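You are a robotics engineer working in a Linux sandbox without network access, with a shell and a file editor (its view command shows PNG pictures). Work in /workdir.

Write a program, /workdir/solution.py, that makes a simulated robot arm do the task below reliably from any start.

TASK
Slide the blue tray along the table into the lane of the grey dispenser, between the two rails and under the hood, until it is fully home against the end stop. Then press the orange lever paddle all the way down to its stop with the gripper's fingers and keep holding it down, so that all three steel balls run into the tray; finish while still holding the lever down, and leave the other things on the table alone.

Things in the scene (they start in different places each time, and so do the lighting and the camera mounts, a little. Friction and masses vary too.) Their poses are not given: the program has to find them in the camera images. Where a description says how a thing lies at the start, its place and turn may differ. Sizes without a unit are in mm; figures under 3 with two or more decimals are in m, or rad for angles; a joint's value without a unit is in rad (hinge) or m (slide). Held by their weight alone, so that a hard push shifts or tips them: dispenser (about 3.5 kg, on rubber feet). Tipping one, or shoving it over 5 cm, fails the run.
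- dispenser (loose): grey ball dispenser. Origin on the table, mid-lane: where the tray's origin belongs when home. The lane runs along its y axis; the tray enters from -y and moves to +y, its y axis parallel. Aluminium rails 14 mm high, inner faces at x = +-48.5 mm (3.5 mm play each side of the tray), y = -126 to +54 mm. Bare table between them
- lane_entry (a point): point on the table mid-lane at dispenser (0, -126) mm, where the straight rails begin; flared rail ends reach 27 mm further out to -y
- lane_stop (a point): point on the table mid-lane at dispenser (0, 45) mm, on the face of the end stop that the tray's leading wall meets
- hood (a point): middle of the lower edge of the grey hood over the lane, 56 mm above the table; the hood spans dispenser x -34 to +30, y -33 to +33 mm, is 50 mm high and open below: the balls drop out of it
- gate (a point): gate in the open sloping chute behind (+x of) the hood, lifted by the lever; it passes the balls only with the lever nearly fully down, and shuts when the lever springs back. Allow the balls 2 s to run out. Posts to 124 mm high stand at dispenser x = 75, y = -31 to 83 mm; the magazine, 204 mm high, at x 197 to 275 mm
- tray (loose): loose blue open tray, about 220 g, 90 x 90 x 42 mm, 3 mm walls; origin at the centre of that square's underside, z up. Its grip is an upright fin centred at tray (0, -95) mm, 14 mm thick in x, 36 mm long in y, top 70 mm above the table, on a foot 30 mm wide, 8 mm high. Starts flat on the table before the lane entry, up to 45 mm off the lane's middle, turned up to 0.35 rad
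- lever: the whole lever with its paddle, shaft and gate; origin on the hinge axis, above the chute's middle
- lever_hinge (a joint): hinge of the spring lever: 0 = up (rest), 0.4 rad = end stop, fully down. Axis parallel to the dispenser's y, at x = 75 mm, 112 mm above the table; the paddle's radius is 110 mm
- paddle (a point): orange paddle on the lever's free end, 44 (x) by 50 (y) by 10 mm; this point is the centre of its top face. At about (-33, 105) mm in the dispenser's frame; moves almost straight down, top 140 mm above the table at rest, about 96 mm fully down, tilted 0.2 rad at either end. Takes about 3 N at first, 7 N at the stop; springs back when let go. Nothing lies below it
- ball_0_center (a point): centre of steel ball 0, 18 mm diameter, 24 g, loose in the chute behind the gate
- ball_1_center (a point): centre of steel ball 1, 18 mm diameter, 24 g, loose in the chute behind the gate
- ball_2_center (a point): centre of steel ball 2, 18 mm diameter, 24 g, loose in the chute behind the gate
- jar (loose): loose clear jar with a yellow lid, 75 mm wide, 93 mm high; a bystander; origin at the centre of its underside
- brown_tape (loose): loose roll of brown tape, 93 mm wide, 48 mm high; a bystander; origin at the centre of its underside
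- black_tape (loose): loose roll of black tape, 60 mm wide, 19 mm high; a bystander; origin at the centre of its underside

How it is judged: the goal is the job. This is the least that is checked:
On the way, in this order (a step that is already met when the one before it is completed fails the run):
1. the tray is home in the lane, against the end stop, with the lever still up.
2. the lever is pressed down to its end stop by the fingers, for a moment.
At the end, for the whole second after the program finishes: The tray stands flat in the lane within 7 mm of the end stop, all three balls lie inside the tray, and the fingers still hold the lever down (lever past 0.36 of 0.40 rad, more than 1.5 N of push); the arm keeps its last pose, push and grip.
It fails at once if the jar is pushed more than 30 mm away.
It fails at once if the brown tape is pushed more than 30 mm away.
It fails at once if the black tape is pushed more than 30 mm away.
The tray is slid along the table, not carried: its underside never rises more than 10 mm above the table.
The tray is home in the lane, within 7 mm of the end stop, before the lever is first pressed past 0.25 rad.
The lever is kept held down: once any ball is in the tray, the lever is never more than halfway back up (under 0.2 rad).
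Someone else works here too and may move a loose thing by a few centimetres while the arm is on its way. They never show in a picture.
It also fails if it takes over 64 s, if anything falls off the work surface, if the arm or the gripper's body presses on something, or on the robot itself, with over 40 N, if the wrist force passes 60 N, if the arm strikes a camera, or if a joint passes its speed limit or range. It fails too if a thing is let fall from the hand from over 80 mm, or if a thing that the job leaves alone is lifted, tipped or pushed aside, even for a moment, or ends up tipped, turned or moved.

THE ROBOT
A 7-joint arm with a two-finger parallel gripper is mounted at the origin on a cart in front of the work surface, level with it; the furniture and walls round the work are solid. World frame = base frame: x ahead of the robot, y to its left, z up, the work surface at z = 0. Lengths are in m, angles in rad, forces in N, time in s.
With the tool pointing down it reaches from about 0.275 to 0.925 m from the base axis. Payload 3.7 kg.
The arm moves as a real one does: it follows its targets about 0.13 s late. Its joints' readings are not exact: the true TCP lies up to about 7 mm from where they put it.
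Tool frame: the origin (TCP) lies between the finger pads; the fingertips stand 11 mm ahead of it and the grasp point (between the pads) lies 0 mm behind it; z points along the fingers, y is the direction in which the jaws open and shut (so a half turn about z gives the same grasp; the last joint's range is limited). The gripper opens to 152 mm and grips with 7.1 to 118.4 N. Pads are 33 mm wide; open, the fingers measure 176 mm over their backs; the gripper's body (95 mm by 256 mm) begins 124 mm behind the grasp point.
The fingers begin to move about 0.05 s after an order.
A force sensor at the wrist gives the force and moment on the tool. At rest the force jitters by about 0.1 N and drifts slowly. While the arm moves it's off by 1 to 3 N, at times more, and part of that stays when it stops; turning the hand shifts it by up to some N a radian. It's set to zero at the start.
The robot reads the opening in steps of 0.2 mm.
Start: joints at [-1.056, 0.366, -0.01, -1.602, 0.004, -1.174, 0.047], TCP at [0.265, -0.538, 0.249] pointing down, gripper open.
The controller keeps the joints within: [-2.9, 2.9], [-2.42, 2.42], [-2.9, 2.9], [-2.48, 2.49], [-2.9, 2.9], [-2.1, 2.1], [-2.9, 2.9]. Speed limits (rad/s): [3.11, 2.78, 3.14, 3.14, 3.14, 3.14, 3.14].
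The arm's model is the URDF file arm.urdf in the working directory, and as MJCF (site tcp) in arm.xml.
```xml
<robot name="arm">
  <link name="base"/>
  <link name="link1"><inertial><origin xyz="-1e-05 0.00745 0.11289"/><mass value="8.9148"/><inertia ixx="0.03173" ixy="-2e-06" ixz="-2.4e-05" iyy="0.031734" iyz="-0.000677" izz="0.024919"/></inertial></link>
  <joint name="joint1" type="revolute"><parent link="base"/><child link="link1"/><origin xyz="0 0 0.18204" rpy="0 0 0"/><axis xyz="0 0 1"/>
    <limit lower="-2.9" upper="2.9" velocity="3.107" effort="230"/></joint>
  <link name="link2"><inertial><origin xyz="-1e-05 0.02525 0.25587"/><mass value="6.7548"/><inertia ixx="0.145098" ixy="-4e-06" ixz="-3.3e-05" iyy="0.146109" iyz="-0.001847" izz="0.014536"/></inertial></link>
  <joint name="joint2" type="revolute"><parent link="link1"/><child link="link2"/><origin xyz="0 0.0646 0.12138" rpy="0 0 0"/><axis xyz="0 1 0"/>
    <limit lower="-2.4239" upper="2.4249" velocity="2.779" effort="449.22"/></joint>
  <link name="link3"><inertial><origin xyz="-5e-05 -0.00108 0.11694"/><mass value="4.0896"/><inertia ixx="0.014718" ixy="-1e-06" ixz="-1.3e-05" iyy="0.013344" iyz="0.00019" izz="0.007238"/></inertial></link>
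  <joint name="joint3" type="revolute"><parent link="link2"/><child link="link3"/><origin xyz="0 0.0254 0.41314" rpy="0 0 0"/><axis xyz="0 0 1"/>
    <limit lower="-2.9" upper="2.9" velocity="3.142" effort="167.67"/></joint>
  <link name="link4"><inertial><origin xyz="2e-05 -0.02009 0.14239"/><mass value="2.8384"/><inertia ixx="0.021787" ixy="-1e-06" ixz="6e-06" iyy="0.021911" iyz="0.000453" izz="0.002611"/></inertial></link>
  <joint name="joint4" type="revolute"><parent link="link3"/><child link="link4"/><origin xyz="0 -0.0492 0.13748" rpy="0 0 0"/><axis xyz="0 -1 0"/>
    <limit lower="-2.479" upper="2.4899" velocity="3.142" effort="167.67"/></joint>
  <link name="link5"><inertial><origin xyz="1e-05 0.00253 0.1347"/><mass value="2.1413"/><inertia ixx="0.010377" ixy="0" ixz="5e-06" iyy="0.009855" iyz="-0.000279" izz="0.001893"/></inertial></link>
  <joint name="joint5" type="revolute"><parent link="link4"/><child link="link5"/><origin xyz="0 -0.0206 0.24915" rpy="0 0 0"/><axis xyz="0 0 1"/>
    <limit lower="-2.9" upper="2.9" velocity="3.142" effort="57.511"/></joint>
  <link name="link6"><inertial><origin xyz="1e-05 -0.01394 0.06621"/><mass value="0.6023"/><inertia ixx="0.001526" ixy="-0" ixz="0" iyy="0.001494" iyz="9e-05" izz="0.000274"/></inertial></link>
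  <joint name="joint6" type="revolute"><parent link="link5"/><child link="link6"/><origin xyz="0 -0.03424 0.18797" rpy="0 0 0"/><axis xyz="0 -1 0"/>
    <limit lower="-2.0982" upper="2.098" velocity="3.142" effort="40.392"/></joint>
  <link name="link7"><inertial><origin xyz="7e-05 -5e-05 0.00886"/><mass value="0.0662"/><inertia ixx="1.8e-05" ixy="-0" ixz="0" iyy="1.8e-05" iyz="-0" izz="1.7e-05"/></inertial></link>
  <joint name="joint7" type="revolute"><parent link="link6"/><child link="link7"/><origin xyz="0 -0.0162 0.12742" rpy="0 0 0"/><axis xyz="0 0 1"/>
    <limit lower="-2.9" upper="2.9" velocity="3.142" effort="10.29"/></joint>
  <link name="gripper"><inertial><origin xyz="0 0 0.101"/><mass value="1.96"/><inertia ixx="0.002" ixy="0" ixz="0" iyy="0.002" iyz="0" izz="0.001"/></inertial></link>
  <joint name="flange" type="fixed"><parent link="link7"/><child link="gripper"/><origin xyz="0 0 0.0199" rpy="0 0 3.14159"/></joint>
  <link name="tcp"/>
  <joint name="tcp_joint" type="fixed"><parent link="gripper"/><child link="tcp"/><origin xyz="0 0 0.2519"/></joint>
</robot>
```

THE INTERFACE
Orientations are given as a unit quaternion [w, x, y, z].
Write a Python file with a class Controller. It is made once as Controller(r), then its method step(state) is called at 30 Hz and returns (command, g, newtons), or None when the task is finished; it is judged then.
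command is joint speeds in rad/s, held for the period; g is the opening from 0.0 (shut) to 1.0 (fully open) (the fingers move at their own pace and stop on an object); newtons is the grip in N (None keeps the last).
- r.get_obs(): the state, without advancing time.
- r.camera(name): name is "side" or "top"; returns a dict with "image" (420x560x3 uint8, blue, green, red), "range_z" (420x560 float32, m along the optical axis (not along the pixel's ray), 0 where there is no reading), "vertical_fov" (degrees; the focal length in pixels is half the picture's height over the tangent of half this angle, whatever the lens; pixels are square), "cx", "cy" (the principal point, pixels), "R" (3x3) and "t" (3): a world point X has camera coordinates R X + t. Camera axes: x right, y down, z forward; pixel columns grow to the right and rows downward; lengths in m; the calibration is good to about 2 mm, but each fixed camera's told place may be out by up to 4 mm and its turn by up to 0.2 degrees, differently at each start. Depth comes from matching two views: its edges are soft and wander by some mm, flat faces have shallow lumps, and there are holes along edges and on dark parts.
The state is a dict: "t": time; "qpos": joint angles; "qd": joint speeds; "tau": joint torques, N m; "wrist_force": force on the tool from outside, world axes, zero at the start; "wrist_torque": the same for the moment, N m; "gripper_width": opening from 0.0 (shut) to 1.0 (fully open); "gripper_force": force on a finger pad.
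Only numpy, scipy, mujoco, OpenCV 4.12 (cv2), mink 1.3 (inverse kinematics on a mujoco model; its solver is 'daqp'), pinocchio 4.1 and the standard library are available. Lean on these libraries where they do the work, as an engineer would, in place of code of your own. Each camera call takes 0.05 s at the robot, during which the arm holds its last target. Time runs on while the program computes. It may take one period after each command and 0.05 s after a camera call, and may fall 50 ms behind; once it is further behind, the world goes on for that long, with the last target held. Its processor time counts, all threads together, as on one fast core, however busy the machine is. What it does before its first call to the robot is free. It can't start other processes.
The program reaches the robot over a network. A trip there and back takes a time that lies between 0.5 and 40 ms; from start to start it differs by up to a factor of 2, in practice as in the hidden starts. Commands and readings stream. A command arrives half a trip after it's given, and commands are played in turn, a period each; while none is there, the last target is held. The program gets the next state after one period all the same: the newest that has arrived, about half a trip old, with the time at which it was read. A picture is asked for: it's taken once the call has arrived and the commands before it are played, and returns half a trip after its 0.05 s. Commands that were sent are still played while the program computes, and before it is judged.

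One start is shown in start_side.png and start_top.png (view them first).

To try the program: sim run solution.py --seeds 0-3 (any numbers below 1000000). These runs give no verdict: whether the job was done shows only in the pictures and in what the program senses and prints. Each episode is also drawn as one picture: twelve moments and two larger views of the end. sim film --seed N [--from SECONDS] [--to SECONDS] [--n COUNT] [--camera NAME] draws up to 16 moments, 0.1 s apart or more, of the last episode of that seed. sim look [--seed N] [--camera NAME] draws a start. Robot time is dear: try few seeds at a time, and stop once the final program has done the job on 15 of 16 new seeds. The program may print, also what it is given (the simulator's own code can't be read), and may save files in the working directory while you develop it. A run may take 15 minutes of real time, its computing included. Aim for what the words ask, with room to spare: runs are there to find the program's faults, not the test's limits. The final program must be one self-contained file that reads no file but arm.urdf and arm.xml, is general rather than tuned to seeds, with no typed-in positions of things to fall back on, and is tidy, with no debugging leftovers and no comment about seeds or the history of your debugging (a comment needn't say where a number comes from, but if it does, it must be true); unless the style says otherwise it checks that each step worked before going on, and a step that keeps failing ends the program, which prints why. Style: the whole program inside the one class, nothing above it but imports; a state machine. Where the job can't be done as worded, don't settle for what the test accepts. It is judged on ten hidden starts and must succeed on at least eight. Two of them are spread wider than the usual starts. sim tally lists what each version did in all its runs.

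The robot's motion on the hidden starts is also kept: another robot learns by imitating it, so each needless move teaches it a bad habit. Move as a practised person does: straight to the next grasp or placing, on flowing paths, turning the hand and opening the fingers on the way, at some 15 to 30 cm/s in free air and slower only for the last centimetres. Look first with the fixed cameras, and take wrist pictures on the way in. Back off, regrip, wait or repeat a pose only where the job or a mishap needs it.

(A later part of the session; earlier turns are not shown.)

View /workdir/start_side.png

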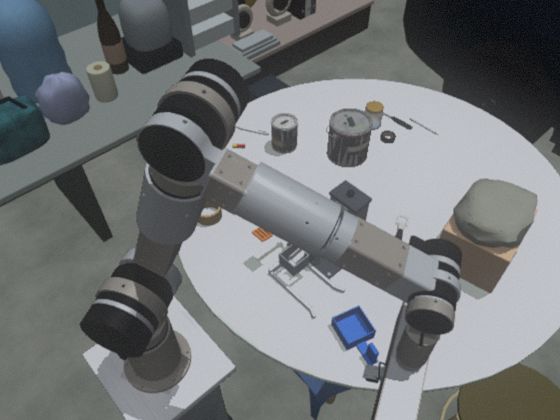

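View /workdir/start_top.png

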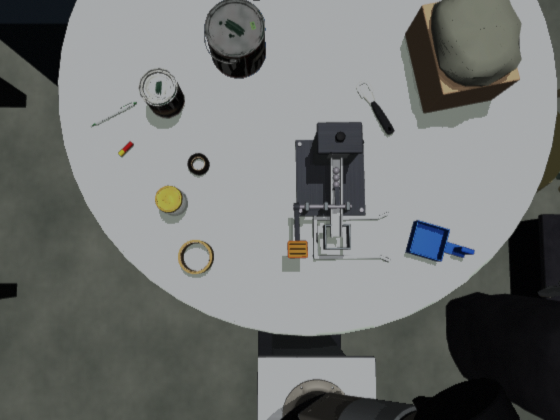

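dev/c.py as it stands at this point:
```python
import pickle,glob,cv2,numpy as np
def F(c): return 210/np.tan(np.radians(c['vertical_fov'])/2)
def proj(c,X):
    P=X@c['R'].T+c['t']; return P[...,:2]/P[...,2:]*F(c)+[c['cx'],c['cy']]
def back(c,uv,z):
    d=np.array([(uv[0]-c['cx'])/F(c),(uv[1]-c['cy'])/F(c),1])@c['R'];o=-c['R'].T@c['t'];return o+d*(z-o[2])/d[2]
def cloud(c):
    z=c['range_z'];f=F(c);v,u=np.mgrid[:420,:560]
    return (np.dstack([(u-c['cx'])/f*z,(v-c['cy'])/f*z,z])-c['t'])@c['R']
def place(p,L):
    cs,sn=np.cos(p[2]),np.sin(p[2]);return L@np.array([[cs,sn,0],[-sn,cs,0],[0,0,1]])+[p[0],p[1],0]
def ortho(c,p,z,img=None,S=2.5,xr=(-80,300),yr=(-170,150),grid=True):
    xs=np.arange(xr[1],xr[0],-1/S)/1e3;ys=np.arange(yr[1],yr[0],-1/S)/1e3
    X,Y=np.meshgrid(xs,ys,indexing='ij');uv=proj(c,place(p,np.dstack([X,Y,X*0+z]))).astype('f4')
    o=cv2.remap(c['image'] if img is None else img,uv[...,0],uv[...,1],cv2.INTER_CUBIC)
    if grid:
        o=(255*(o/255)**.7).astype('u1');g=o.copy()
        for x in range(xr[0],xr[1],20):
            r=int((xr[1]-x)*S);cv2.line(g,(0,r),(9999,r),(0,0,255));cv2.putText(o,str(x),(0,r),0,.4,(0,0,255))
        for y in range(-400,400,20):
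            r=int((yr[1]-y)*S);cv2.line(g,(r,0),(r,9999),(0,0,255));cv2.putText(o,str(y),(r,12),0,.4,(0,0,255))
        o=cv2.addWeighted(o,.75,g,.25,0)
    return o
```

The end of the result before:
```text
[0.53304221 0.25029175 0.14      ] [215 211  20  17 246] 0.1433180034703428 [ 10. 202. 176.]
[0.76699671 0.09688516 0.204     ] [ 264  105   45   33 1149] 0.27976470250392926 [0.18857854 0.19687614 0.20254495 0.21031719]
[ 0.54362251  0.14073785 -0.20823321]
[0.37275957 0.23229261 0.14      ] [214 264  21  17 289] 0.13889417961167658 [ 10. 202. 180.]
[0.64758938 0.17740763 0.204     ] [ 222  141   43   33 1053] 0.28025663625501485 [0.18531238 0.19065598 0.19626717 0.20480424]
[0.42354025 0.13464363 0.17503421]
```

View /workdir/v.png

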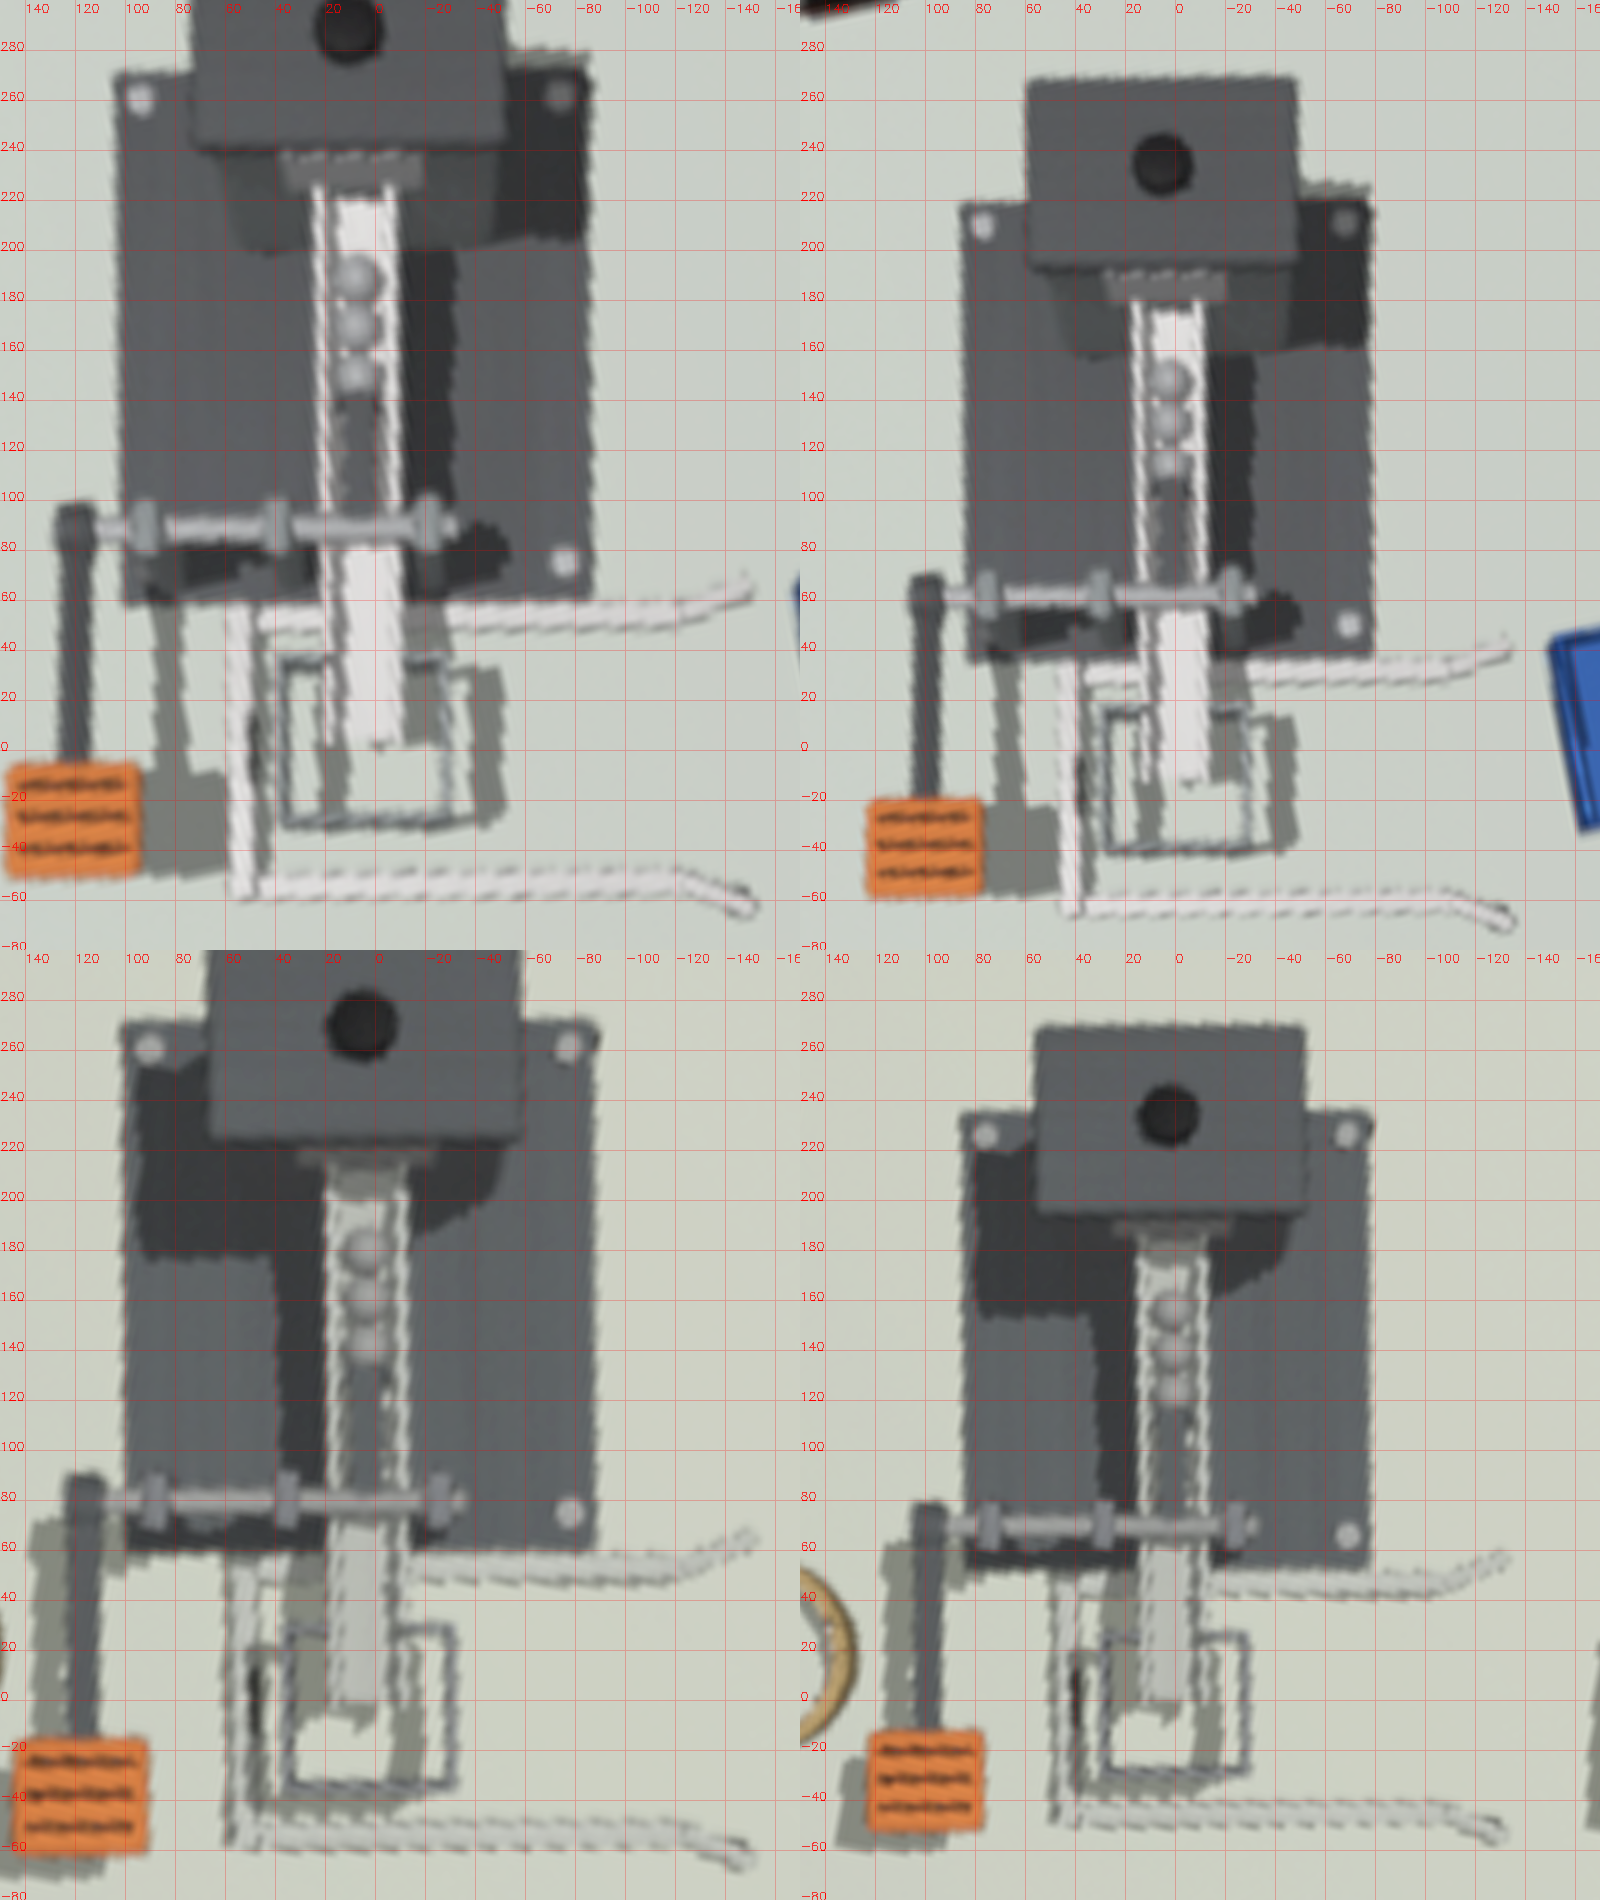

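```bash
cd /workdir; cat > solution.py <<'E'
import cv2
import mink
import mujoco
import numpy as np
from scipy.interpolate import BPoly
from scipy.optimize import least_squares


class Controller:
    """Slides the tray home in the dispenser's lane, then presses the lever and holds it.

    A state machine: self.state is the method run each period. Poses of things are
    (x, y, yaw) on the table; poses of the hand, which points down, are (x, y, z, yaw).
    """

    DT = 1 / 30
    MAX_TRIES = 3
    MAX_TIME = 58.0

    # Geometry, in the frame of the tray or the dispenser.
    FIN = np.array([0.0, -0.095, 0.042])        # where the fin is gripped
    FIN_THICKNESS = 0.014
    PADDLE = np.array([-0.033, 0.105, 0.140])   # top face, lever up
    PADDLE_DOWN = 0.096
    MAGAZINE = np.array([0.236, 0.0, 0.194])    # middle of its lid
    MOUTH_Y = -0.198                            # tray origin when it reaches the flared ends

    # Outlines as upright walls (x0, y0, x1, y1, foot, top) in mm, the outside on the right.
    TRAY_WALLS = [(45, -41, 45, 41, 0, 42), (41, 45, -41, 45, 0, 42), (-45, 41, -45, -41, 0, 42),
                  (-41, -45, -22, -45, 0, 42), (22, -45, 41, -45, 0, 42),
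                  (15, -100, 15, -62, 0, 8), (-15, -62, -15, -100, 0, 8)]
    BODY_WALLS = [(66, -91, 262, -91, 4, 12), (262, 97, 110, 97, 4, 12), (59, -42, 59, -85, 12, 12),
                  (275, -47, 275, 47, 194, 194)]
    PADDLE_WALLS = [(-51, 80, -15, 80, 134, 140), (-15, 130, -51, 130, 134, 140),
                    (-54.5, 126, -54.5, 84, 135, 144), (-11.5, 84, -11.5, 126, 126, 136)]

    # Hand.
    FULL_OPENING = 0.152
    FINGERTIP = 0.011
    APPROACH_OPENING = 0.070
    RELEASE_OPENING = 0.036
    GRIP_FORCE = 25.0
    HOVER_Z = 0.115

    # Motion and forces.
    ACCEL = 0.7
    FREE_SPEED = 0.28
    SLIDE_SPEED = 0.14
    TOUCH_SPEED = 0.015
    TURN_RADIUS = 0.15                          # a radian of turn counts as this much path
    BUMP_FORCE = 12.0
    SEAT_FORCE = 4.0
    HOLD_FORCE = 11.5
    HOLD_TIME = 2.5

    def __init__(self, r):
        self.r = r
        model = mujoco.MjModel.from_xml_path("arm.xml")
        self.target = mink.Configuration(model)
        self.measured = mink.Configuration(model)
        self.hand_task = mink.FrameTask("tcp", "site", position_cost=1.0, orientation_cost=0.5)
        self.posture_task = mink.PostureTask(model, cost=[1e-3, 1e-3, 2e-2, 1e-3, 1e-3, 1e-3, 1e-3])
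        self.limits = [mink.ConfigurationLimit(model, min_distance_from_limits=0.05),
                       mink.VelocityLimit(model, {f"joint{i}": 1.8 for i in range(1, 8)})]

        q = r.get_obs()["qpos"]
        self.target.update(q)
        self.posture_task.set_target(q)
        self.ref = self._hand_pose(q)           # pose the hand is told to be at
        self.speed = 0.0
        self.opening = self.FULL_OPENING
        self.tray = self.dispenser = None
        self.offset = np.zeros(2)               # arm's coordinates minus the camera's
        self.tries = {}
        self.now = 0.0
        self._enter(self._survey)

    def step(self, state):
        self.now = state["t"]
        self.force = np.asarray(state["wrist_force"])
        self.width = state["gripper_width"] * self.FULL_OPENING
        self.hand = self._hand_pose(state["qpos"])
        if self.now > self.MAX_TIME:
            self._stop("out of time")
        else:
            self.state()
        if self.state is None:
            return None
        return self._joint_speeds(), self.opening / self.FULL_OPENING, self.GRIP_FORCE

    # ------------------------------------------------------------------ states

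    def _survey(self):
        """Find the tray and the dispenser, and set off for the fin."""
        view = self._picture("top")
        self.tray, self.dispenser = self._find_tray(view), self._find_dispenser(view)
        if self.tray is None or self.dispenser is None:
            self._retry("cannot see the tray" if self.tray is None else "cannot see the dispenser",
                        self._survey)
            return
        hover = self._grip_pose(self.tray, self.HOVER_Z)
        above = self._at_height(hover, max(self.HOVER_Z, min(self.ref[2], 0.2)))
        self.opening = self.APPROACH_OPENING
        self._plan([above, hover], self.FREE_SPEED, end_speed=0.08)
        self._enter(self._approach)

    def _approach(self):
        """Swing over the fin; look again there, as things may have been moved meanwhile."""
        if not self._advance():
            return
        self._look()
        self._plan_descent()

    def _descend(self):
        if self.force[2] - self.force_zero[2] > self.BUMP_FORCE:
            self._regrip("the fingers bump into something on the way down to the fin")
        elif self._advance():
            self.opening = 0.0
            self._enter(self._grip)

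    def _grip(self):
        """Wait for the fingers to close, and check that they hold the fin."""
        if not self._held_for(abs(self.width - self.FIN_THICKNESS) < 0.003, 0.1):
            if self._elapsed() > 2.0:
                self._regrip("the fingers do not close on the fin")
            return
        if not self._look_at_held_tray():
            self._regrip("the tray is not where the hand holds it")
            return
        self._plan_alignment()

    def _align(self):
        """Slide the tray square in front of the lane, and correct its aim there."""
        if self._lost_fin():
            return
        if np.linalg.norm((self.force - self.force_zero)[:2]) > self.BUMP_FORCE:
            self._back_out("the tray is blocked on its way to the lane")
        elif self._advance():
            self._look_at_held_tray()
            x, _, yaw = self._relative(self.dispenser, self.tray)
            if abs(x) > 0.010 or abs(yaw) > 0.1:
                if self._retry("the tray does not line up with the lane", self._align):
                    self._plan_alignment()
                return
            self._plan([self._lane_pose(y) for y in (-0.185, -0.185, -0.15, -0.008)],
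                       self.SLIDE_SPEED, end_speed=self.TOUCH_SPEED)
            self._enter(self._insert)

    def _insert(self):
        """Slide along the lane, giving way to the rails, to just short of the end stop."""
        if self._lost_fin():
            return
        self._give_way()
        if self._lane_force()[1] < -self.BUMP_FORCE:
            self._back_out("the tray jams in the lane")
        elif self._advance():
            self._plan([self.ref + self._lane_pose(0.022) - self._lane_pose(0.0)],
                       self.TOUCH_SPEED, end_speed=self.TOUCH_SPEED)
            self.drag = self._lane_force()[1]
            self._enter(self._seat)

    def _seat(self):
        """Creep on until the end stop pushes back."""
        self._give_way()
        if self._lane_force()[1] < self.drag - self.SEAT_FORCE:
            self._halt()
            self.opening = self.RELEASE_OPENING
            self._enter(self._release)
        elif self._advance():
            self._back_out("the end stop is not felt")

    def _release(self):
        """Let go, check that the tray is home, and set off for the paddle."""
        if self.width < self.RELEASE_OPENING - 0.010:
            if self._elapsed() > 2.0:
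                self._stop("the fingers do not open")
            return
        self._look()
        x, y, _ = self._relative(self.dispenser, self.tray)
        if abs(x) > 0.008 or abs(y) > 0.005:
            self._regrip("the tray is not home")
            return
        over = self._paddle_pose(self.PADDLE[2] + 0.015)
        self._plan([self._at_height(self.ref, 0.17), self._at_height(self.ref, 0.22),
                    self._at_height(over, 0.25), over], self.FREE_SPEED, end_speed=0.07)
        self._enter(self._transfer)

    def _transfer(self):
        """Arc over the hood to the paddle, shutting the fingers once clear of the fin."""
        if self.hand[2] > 0.095:
            self.opening = 0.0
        if np.linalg.norm(self.force - self.force_zero) > 2 * self.BUMP_FORCE:
            self._stop("the hand bumps into something on the way to the paddle")
        elif self._advance():
            self._enter(self._press)

    def _press(self):
        """Push the paddle down, slowing as the push nears what only the stop can give."""
        push = self.force[2] - self.force_zero[2]
        tips = self.ref[2] - self.FINGERTIP
        if push > self.HOLD_FORCE - 1.0:
            self._halt()
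            if self.hand[2] - self.FINGERTIP > self.PADDLE_DOWN + 0.015:
                self._stop("the lever sticks before it is down")
            else:
                self._enter(self._hold)
        elif tips < self.PADDLE_DOWN - 0.020:
            self._stop("the fingers miss the paddle")
        else:
            self.ref[2] -= np.interp(tips - self.PADDLE_DOWN, [0.008, 0.025], [0.010, 0.07]) * self.DT

    def _hold(self):
        push = self.force[2] - self.force_zero[2]
        self.ref[2] += np.clip(0.0003 * (push - self.HOLD_FORCE), -0.003, 0.003) * self.DT
        if self._elapsed() > self.HOLD_TIME:
            self._picture("side")
            self._picture("top")
            print("done")
            self.state = None

    def _retreat(self):
        """Follow the path of a recovery, then go on with self.resume."""
        if self._advance() and self._arrived():
            self.resume()

    # ------------------------------------------------- transitions and checks

    def _enter(self, state):
        self.state = state
        self.entered = self.last_false = self.now
        self.force_zero = getattr(self, "force", np.zeros(3)).copy()

    def _elapsed(self):
        return self.now - self.entered

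    def _held_for(self, condition, seconds):
        if not condition:
            self.last_false = self.now
        return self.now - self.last_false >= seconds

    def _arrived(self):
        return np.linalg.norm((self.hand - self.ref)[:3]) < 0.003

    def _stop(self, why):
        print(f"Giving up: {why}.")
        self.state = None

    def _retry(self, why, state):
        """Count a failure and enter state; after too many, end the program and return False."""
        self.tries[why] = self.tries.get(why, 0) + 1
        if self.tries[why] >= self.MAX_TRIES:
            self._stop(why)
            return False
        print(f"Trying again: {why}.")
        self._enter(state)
        return True

    def _regrip(self, why):
        """Open, rise off the fin, and start over from a new picture."""
        self._halt()
        self.opening = self.APPROACH_OPENING
        self._plan([self._at_height(self.ref, self.HOVER_Z + 0.02)], 0.12)
        self.resume = self._survey
        self._retry(why, self._retreat)

    def _back_out(self, why):
        """Draw the tray back along the lane, clear of the rails, and line it up anew."""
        self._halt()
        y = self._relative(self._lane_pose(0.0)[[0, 1, 3]], self.ref[[0, 1, 3]])[1]
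        back = max(y - self.MOUTH_Y, 0.0) + 0.015
        self._plan([self.ref + self._lane_pose(-back) - self._lane_pose(0.0)], self.SLIDE_SPEED)
        self.resume = lambda: self._enter(self._grip)
        self._retry(why, self._retreat)

    def _lost_fin(self):
        lost = self.width < self.FIN_THICKNESS / 2
        if lost:
            self._regrip("the fin slips out of the fingers")
        return lost

    def _plan_descent(self):
        grip = self._grip_pose(self.tray, self.FIN[2])
        above = self._at_height(grip, self.ref[2] - 0.015)
        self._plan([above, above, grip], 0.13)
        self._enter(self._descend)

    def _plan_alignment(self):
        y = self._relative(self.dispenser, self.tray)[1]
        corner = min((y + self.MOUTH_Y) / 2, self.MOUTH_Y - 0.008)
        self._plan([self._lane_pose(corner), self._lane_pose(self.MOUTH_Y)], self.SLIDE_SPEED,
                   end_speed=0.04)
        self._enter(self._align)

    # ----------------------------------------------------------------- motion

    def _grip_pose(self, tray, z):
        """Hand pose at the fin of a tray whose pose is in the camera's coordinates."""
        return np.r_[self._place(tray, self.FIN)[:2] + self.offset, z, tray[2]]

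    def _lane_pose(self, y):
        """Hand pose that puts the held tray mid-lane at y."""
        origin = self._place(self.dispenser, np.array([0.0, y, 0.0]))
        return self._grip_pose(np.r_[origin[:2], self.dispenser[2]], self.FIN[2])

    def _paddle_pose(self, tip_height):
        return np.r_[self._place(self.dispenser, self.PADDLE)[:2] + self.offset,
                     tip_height + self.FINGERTIP, self.dispenser[2]]

    @staticmethod
    def _at_height(pose, z):
        return np.r_[pose[:2], z, pose[3]]

    def _plan(self, points, speed, end_speed=0.0):
        """Lay a Bezier path from the present pose, by way of the given control points."""
        curve = BPoly(np.array([self.ref, *points])[:, None, :], [0.0, 1.0])
        self.path = curve(np.linspace(0.0, 1.0, 200))
        steps = np.diff(self.path, axis=0) * [1, 1, 1, self.TURN_RADIUS]
        self.arc = np.r_[0.0, np.cumsum(np.linalg.norm(steps, axis=1))]
        self.travelled = 0.0
        self.top_speed, self.end_speed = speed, end_speed

    def _advance(self):
        """Move one period along the path; True at its end."""
        left = self.arc[-1] - self.travelled
        gain = self.ACCEL * self.DT
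        braking = np.sqrt(self.end_speed ** 2 + 2 * self.ACCEL * left + gain ** 2) - gain
        self.speed = min(self.top_speed, self.speed + gain, max(braking, self.end_speed, 0.01))
        self.travelled = min(self.travelled + self.speed * self.DT, self.arc[-1])
        self.ref = np.array([np.interp(self.travelled, self.arc, axis) for axis in self.path.T])
        return self.travelled >= self.arc[-1]

    def _halt(self):
        """Stop where the hand is, rather than at the target that it lags behind."""
        self.ref[:3] = self.hand[:3]
        self.speed = 0.0

    def _lane_force(self):
        return self._rotation(self.dispenser[2]).T @ (self.force - self.force_zero)

    def _give_way(self):
        """Shift the rest of the path sideways, away from a rail that pushes on the tray."""
        side = self._lane_force()[0]
        speed = np.clip(0.002 * (side - np.clip(side, -2.5, 2.5)), -0.02, 0.02)
        self.path[:, :3] += self._rotation(self.dispenser[2])[:, 0] * speed * self.DT

    def _hand_pose(self, q):
        """Yaw is that of the direction in which the jaws close, like a gripped tray's."""
        self.measured.update(np.asarray(q))
        tcp = self.measured.get_transform_frame_to_world("tcp", "site")
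        jaws = tcp.rotation().as_matrix()[:, 1]
        return np.r_[tcp.translation(), np.arctan2(jaws[1], jaws[0])]

    def _joint_speeds(self):
        down = self._rotation(self.ref[3]) @ np.array([[0.0, 1, 0], [1, 0, 0], [0, 0, -1]])
        self.hand_task.set_target(
            mink.SE3.from_rotation_and_translation(mink.SO3.from_matrix(down), self.ref[:3]))
        speeds = mink.solve_ik(self.target, [self.hand_task, self.posture_task], self.DT, "daqp",
                               damping=1e-6, limits=self.limits)
        self.target.integrate_inplace(speeds, self.DT)
        return speeds

    # --------------------------------------------------------------- geometry

    @staticmethod
    def _rotation(yaw):
        c, s = np.cos(yaw), np.sin(yaw)
        return np.array([[c, -s, 0.0], [s, c, 0.0], [0.0, 0.0, 1.0]])

    def _place(self, pose, points):
        return points @ self._rotation(pose[2]).T + [pose[0], pose[1], 0.0]

    def _relative(self, frame, pose):
        return self._rotation(frame[2]).T @ (pose - frame)

    @staticmethod
    def _project(view, points):
        p = points @ view["R"].T + view["t"]
        return p[..., :2] / p[..., 2:] * view["focal"] + [view["cx"], view["cy"]]

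    @staticmethod
    def _rays(view, u, v):
        """World directions through pixels, of unit length along the optical axis."""
        return np.stack([(u - view["cx"]) / view["focal"], (v - view["cy"]) / view["focal"],
                         np.ones_like(u)], axis=-1) @ view["R"]

    def _on_plane(self, view, mask, z):
        v, u = np.nonzero(mask)
        rays = self._rays(view, u, v)
        return view["eye"] + rays * (z - view["eye"][2]) / rays[:, 2:]

    # ----------------------------------------------------------------- vision

    def _picture(self, name):
        view = dict(self.r.camera(name))
        rows, cols = view["range_z"].shape
        view["focal"] = rows / 2 / np.tan(np.radians(view["vertical_fov"]) / 2)
        view["eye"] = -view["R"].T @ view["t"]
        u = (np.arange(cols, dtype=np.float32) - np.float32(view["cx"])) / np.float32(view["focal"])
        v = (np.arange(rows, dtype=np.float32) - np.float32(view["cy"])) / np.float32(view["focal"])
        a, b, c = view["R"][:, 2].tolist()
        height = float(view["eye"][2]) + view["range_z"] * (a * u + b * v[:, None] + c)
        view["height"] = np.where(view["range_z"] > 0, height, np.nan)
        view["arm"] = cv2.dilate((view["height"] > 0.25).astype(np.uint8), np.ones((9, 9)))
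        blue, green, red = cv2.split(view["image"].astype(np.float32))
        view["grey"] = (blue + green + red) / 3
        view["blue"] = (blue - red) / (blue + red + 20)
        view["orange"] = (red - green) / (red + green + 20)
        return view

    def _look(self):
        """Update both poses from a new picture; True if the tray was seen."""
        view = self._picture("top")
        dispenser = self._fit_dispenser(view, self.dispenser)
        if dispenser is None:
            dispenser = self._find_dispenser(view)
        if dispenser is not None:
            self.dispenser = dispenser
        tray = None
        if self.state != self._approach:
            tray = self._fit_tray(view, self._held_tray(self.hand))
        if tray is None:
            tray = self._find_tray(view)
        if tray is not None:
            self.tray = tray
        return tray is not None

    def _held_tray(self, hand):
        fin = self._rotation(hand[3]) @ self.FIN
        return np.r_[hand[:2] - self.offset - fin[:2], hand[3]]

    def _look_at_held_tray(self):
        """The held tray shows how far the arm's and the camera's coordinates differ."""
        if not self._look():
            return False
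        hand = self._hand_pose(self.r.get_obs()["qpos"])
        offset = hand[:2] - self._place(self.tray, self.FIN)[:2]
        if np.linalg.norm(offset) > 0.022 or abs(hand[3] - self.tray[2]) > 0.15:
            return False
        self.offset = offset
        return True

    @staticmethod
    def _blobs(mask, min_area):
        """Connected parts of a mask, largest first."""
        _, labels, stats, _ = cv2.connectedComponentsWithStats(mask.astype(np.uint8))
        areas = stats[1:, cv2.CC_STAT_AREA]
        return [labels == i + 1 for i in np.argsort(-areas) if areas[i] >= min_area]

    def _find_tray(self, view):
        """The blue patch on the table that fits the tray's outline."""
        mask = (view["blue"] > 0.3) & ~(np.abs(view["height"] - 0.03) > 0.08)
        for blob in self._blobs(mask, 400)[:3]:
            box = cv2.morphologyEx(blob.astype(np.uint8), cv2.MORPH_OPEN, np.ones((15, 15)))
            if not box.any():
                continue
            points = self._on_plane(view, box, 0.021)[:, :2].astype(np.float32)
            centre, _, degrees = cv2.minAreaRect(points)
            yaw = (np.radians(degrees) + np.pi / 4) % (np.pi / 2) - np.pi / 4
            pose = self._fit_tray(view, np.r_[centre, yaw])
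            if pose is not None:
                return pose
        return None

    def _find_dispenser(self, view):
        """An orange patch at the paddle's height, with the magazine's lid at the right distance."""
        orange = (view["orange"] > 0.18) & ~(np.abs(view["height"] - self.PADDLE[2]) > 0.09)
        orange = cv2.morphologyEx(orange.astype(np.uint8), cv2.MORPH_CLOSE, np.ones((3, 3)))
        lid = np.abs(view["height"] - self.MAGAZINE[2]) < 0.025
        lids = [self._on_plane(view, blob, self.MAGAZINE[2]).mean(axis=0)
                for blob in self._blobs(lid, 500)]
        span = (self.MAGAZINE - self.PADDLE)[:2]
        for blob in self._blobs(orange, 120)[:4]:
            paddle = self._on_plane(view, blob, self.PADDLE[2]).mean(axis=0)
            for magazine in lids:
                seen = (magazine - paddle)[:2]
                if abs(np.linalg.norm(seen) - np.linalg.norm(span)) > 0.025:
                    continue
                yaw = np.arctan2(seen[1], seen[0]) - np.arctan2(span[1], span[0])
                origin = paddle - self._rotation(yaw) @ self.PADDLE
                pose = self._fit_dispenser(view, np.r_[origin[:2], yaw])
                if pose is not None:
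                    return pose
        return None

    def _fit_tray(self, view, guess):
        return self._fit(view, guess, [(self.TRAY_WALLS, np.clip(view["blue"] / 0.35, 0, 1))])

    def _fit_dispenser(self, view, guess):
        # Darkness is scaled so that the table is 0 in light and nearly so in shadow.
        table = np.median(view["grey"][::8, ::8][np.abs(view["height"][::8, ::8]) < 0.02])
        dark = np.clip((0.72 - view["grey"] / table) / 0.3, 0, 1)
        orange = np.clip(view["orange"] / 0.22, 0, 1)
        return self._fit(view, guess, [(self.BODY_WALLS, dark), (self.PADDLE_WALLS, orange)])

    def _outline(self, view, pose, walls):
        """Points on the walls' silhouette, and their outward normals, in the thing's frame."""
        eye = self._relative(pose, np.r_[view["eye"][:2], 0.0])[:2]
        points, normals = [], []
        for x0, y0, x1, y1, foot, top in np.array(walls) / 1000:
            length = np.hypot(x1 - x0, y1 - y0)
            normal = np.array([y1 - y0, x0 - x1, 0.0]) / length
            z = foot if normal[:2] @ (eye - [x0, y0]) > 0 else top
            count = int(length / 0.004) + 1
            points.append(np.linspace([x0, y0, z], [x1, y1, z], count))
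            normals.append(np.tile(normal, (count, 1)))
        return np.vstack(points), np.vstack(normals)

    def _edges(self, view, pose, walls, inside, reach):
        """Where the image 'inside' falls from 1 to 0 across each unhidden point of the outline."""
        points, normals = self._outline(view, pose, walls)
        pixels = self._project(view, self._place(pose, points))
        across = self._project(view, self._place(pose, points + 0.001 * normals)) - pixels
        across /= np.linalg.norm(across, axis=1, keepdims=True)
        steps = np.arange(-reach - 1, reach + 1.01, 0.25)
        grid = (pixels[:, None] + steps[:, None] * across[:, None]).astype(np.float32)
        profile = cv2.remap(inside.astype(np.float32), grid, None, cv2.INTER_LINEAR)
        shown = ~cv2.remap(view["arm"], grid, None, cv2.INTER_NEAREST).any(axis=1)
        drop = profile[:, :-8] - profile[:, 8:]
        peak = drop.max(axis=1)
        weight = np.maximum(drop - 0.7 * peak[:, None], 0) + 1e-9
        shift = weight @ steps[4:-4] / weight.sum(axis=1)
        found = shown & (peak > 0.45)
        return points[found], (pixels + shift[:, None] * across)[found], across[found], shown.sum()

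    def _fit(self, view, pose, parts):
        """Refine a pose so that its outline lies on the picture's edges; None if it does not."""
        for reach in (5, 2):
            *found, shown = zip(*(self._edges(view, pose, walls, inside, reach) for walls, inside in parts))
            points, edges, across = map(np.vstack, found)
            if len(points) < 25:
                return None

            def misfit(p):
                return np.sum((self._project(view, self._place(p, points)) - edges) * across, axis=1)

            fit = least_squares(misfit, pose, loss="soft_l1", f_scale=0.4, x_scale=[1, 1, 10], ftol=1e-3)
            pose = fit.x
        good = np.abs(fit.fun) < 1.0
        self.quality = (good.sum(), sum(shown), np.linalg.eigvalsh(across[good].T @ across[good])[0])
        pinned = np.linalg.eigvalsh(across[good].T @ across[good])[0] > 6
        return pose if pinned and good.sum() > 0.55 * sum(shown) else None
E
cat > dev/off.py <<'E'
import sys,time;sys.path.insert(0,'.')
from c import *
from solution import Controller
class R:
    def __init__(s,d): s.d=d;s.i=0
    def get_obs(s): return s.d['obs']
    def camera(s,n): return s.d[n][s.i]
rows=[]
np.set_printoptions(precision=4,suppress=True)
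for f in sorted(glob.glob('data/s_*'))[:2]:
    d=pickle.load(open(f,'rb'));r=R(d);C=Controller(r);print(C.ref)
    for r.i in range(3):
        t=time.process_time();v=C._picture('top');t1=time.process_time();T=C._find_tray(v);q=C.quality;t2=time.process_time();D=C._find_dispenser(v);print(T,q,D,C.quality,t1-t,t2-t1,time.process_time()-t2)
    table=np.median(v["grey"][np.abs(v["height"]) < 0.02])
    for p,walls,ins in((T,C.TRAY_WALLS,np.clip(v['blue']/.35,0,1)),(D,C.BODY_WALLS,np.clip((0.72 - v["grey"] / table) / 0.3, 0, 1)),(D,C.PADDLE_WALLS,np.clip(v['orange']/.22,0,1))):
        for w in walls:
            P,e,a,n=C._edges(v,p,[w],ins,2);res=((e-C._project(v,C._place(p,P)))*a).sum(1)*2.7
            print(w,len(P),n,'%.2f %.2f'%(np.median(res),res.std()))
    c=d['top'][0];c['image']=np.mean([x['image'] for x in d['top']],0).astype('u1')
    rows.append(np.hstack([ortho(c,D,.014,S=4,xr=(-80,120),yr=(-170,80)),ortho(c,D,.106,S=4,xr=(-80,120),yr=(-60,140))]))
cv2.imwrite('v.png',np.vstack(rows))
E
python3 dev/off.py
```

View /workdir/v.png

```text
[ 0.2645 -0.538   0.2488 -2.6847]
[ 0.5287 -0.0809 -0.0353] (np.int64(93), np.int64(93), np.float64(30.983875667801534)) [ 0.543   0.1438 -0.1947] (np.int64(166), np.int64(166), np.float64(56.99463825937113)) 0.014510972000000066 0.00915182399999992 0.011402467000000138
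[ 0.5287 -0.0809 -0.0353] (np.int64(93), np.int64(93), np.float64(30.983875602982582)) [ 0.543   0.1438 -0.1948] (np.int64(166), np.int64(166), np.float64(56.99463631345018)) 0.007475441000000194 0.006197447999999994 0.01008069899999997
[ 0.5287 -0.0809 -0.0352] (np.int64(93), np.int64(93), np.float64(30.983873992322692)) [ 0.543   0.1438 -0.1948] (np.int64(166), np.int64(166), np.float64(56.994636365473255)) 0.0014859320000000231 0.006505359000000155 0.011886886999999957
(45, -41, 45, 41, 0, 42) 21 21 -0.56 0.29
(41, 45, -41, 45, 0, 42) 21 21 -0.18 0.29
(-45, 41, -45, -41, 0, 42) 21 21 -0.61 0.43
(-41, -45, -22, -45, 0, 42) 5 5 -0.66 0.17
(22, -45, 41, -45, 0, 42) 5 5 -0.43 0.24
(15, -100, 15, -62, 0, 8) 10 10 -0.39 0.15
(-15, -62, -15, -100, 0, 8) 10 10 -0.35 0.21
(66, -91, 262, -91, 4, 12) 50 50 0.31 0.77
(262, 97, 110, 97, 4, 12) 39 39 0.47 0.26
(59, -42, 59, -85, 12, 12) 11 11 -1.41 0.29
(275, -47, 275, 47, 194, 194) 24 24 -1.55 0.39
(-51, 80, -15, 80, 134, 140) 10 10 0.31 0.51
(-15, 130, -51, 130, 134, 140) 10 10 -0.40 0.41
(-54.5, 126, -54.5, 84, 135, 144) 11 11 -0.73 0.22
(-11.5, 84, -11.5, 126, 126, 136) 11 11 0.70 0.62
[ 0.2645 -0.538   0.2488 -2.6847]
[ 0.4501 -0.1106  0.1191] (np.int64(93), np.int64(93), np.float64(30.99146232897732)) [0.4218 0.1364 0.1834] (np.int64(165), np.int64(166), np.float64(56.99895371812165)) 0.0037947159999998092 0.00778216300000012 0.009889094999999903
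[ 0.4501 -0.1106  0.119 ] (np.int64(93), np.int64(93), np.float64(30.991462509471408)) [0.4218 0.1364 0.1834] (np.int64(165), np.int64(166), np.float64(56.99895432504697)) 0.0015885030000000189 0.008208663000000005 0.009701618000000023
[ 0.4501 -0.1106  0.119 ] (np.int64(93), np.int64(93), np.float64(30.991461233601978)) [0.4218 0.1364 0.1834] (np.int64(165), np.int64(166), np.float64(56.998954423475574)) 0.001511623000000073 0.007176061999999872 0.01075816900000004
(45, -41, 45, 41, 0, 42) 21 21 -0.25 0.23
(41, 45, -41, 45, 0, 42) 21 21 -0.31 0.31
(-45, 41, -45, -41, 0, 42) 21 21 -0.09 0.39
(-41, -45, -22, -45, 0, 42) 5 5 -0.89 0.29
(22, -45, 41, -45, 0, 42) 5 5 -0.61 0.22
(15, -100, 15, -62, 0, 8) 10 10 -0.41 0.22
(-15, -62, -15, -100, 0, 8) 10 10 -0.61 0.16
(66, -91, 262, -91, 4, 12) 50 50 -0.11 0.52
(262, 97, 110, 97, 4, 12) 39 39 0.17 0.48
(59, -42, 59, -85, 12, 12) 11 11 -1.60 0.46
(275, -47, 275, 47, 194, 194) 24 24 -1.55 0.17
(-51, 80, -15, 80, 134, 140) 10 10 0.43 0.35
(-15, 130, -51, 130, 134, 140) 10 10 -0.50 0.61
(-54.5, 126, -54.5, 84, 135, 144) 11 11 -0.26 0.48
(-11.5, 84, -11.5, 126, 126, 136) 11 11 1.68 0.53
```

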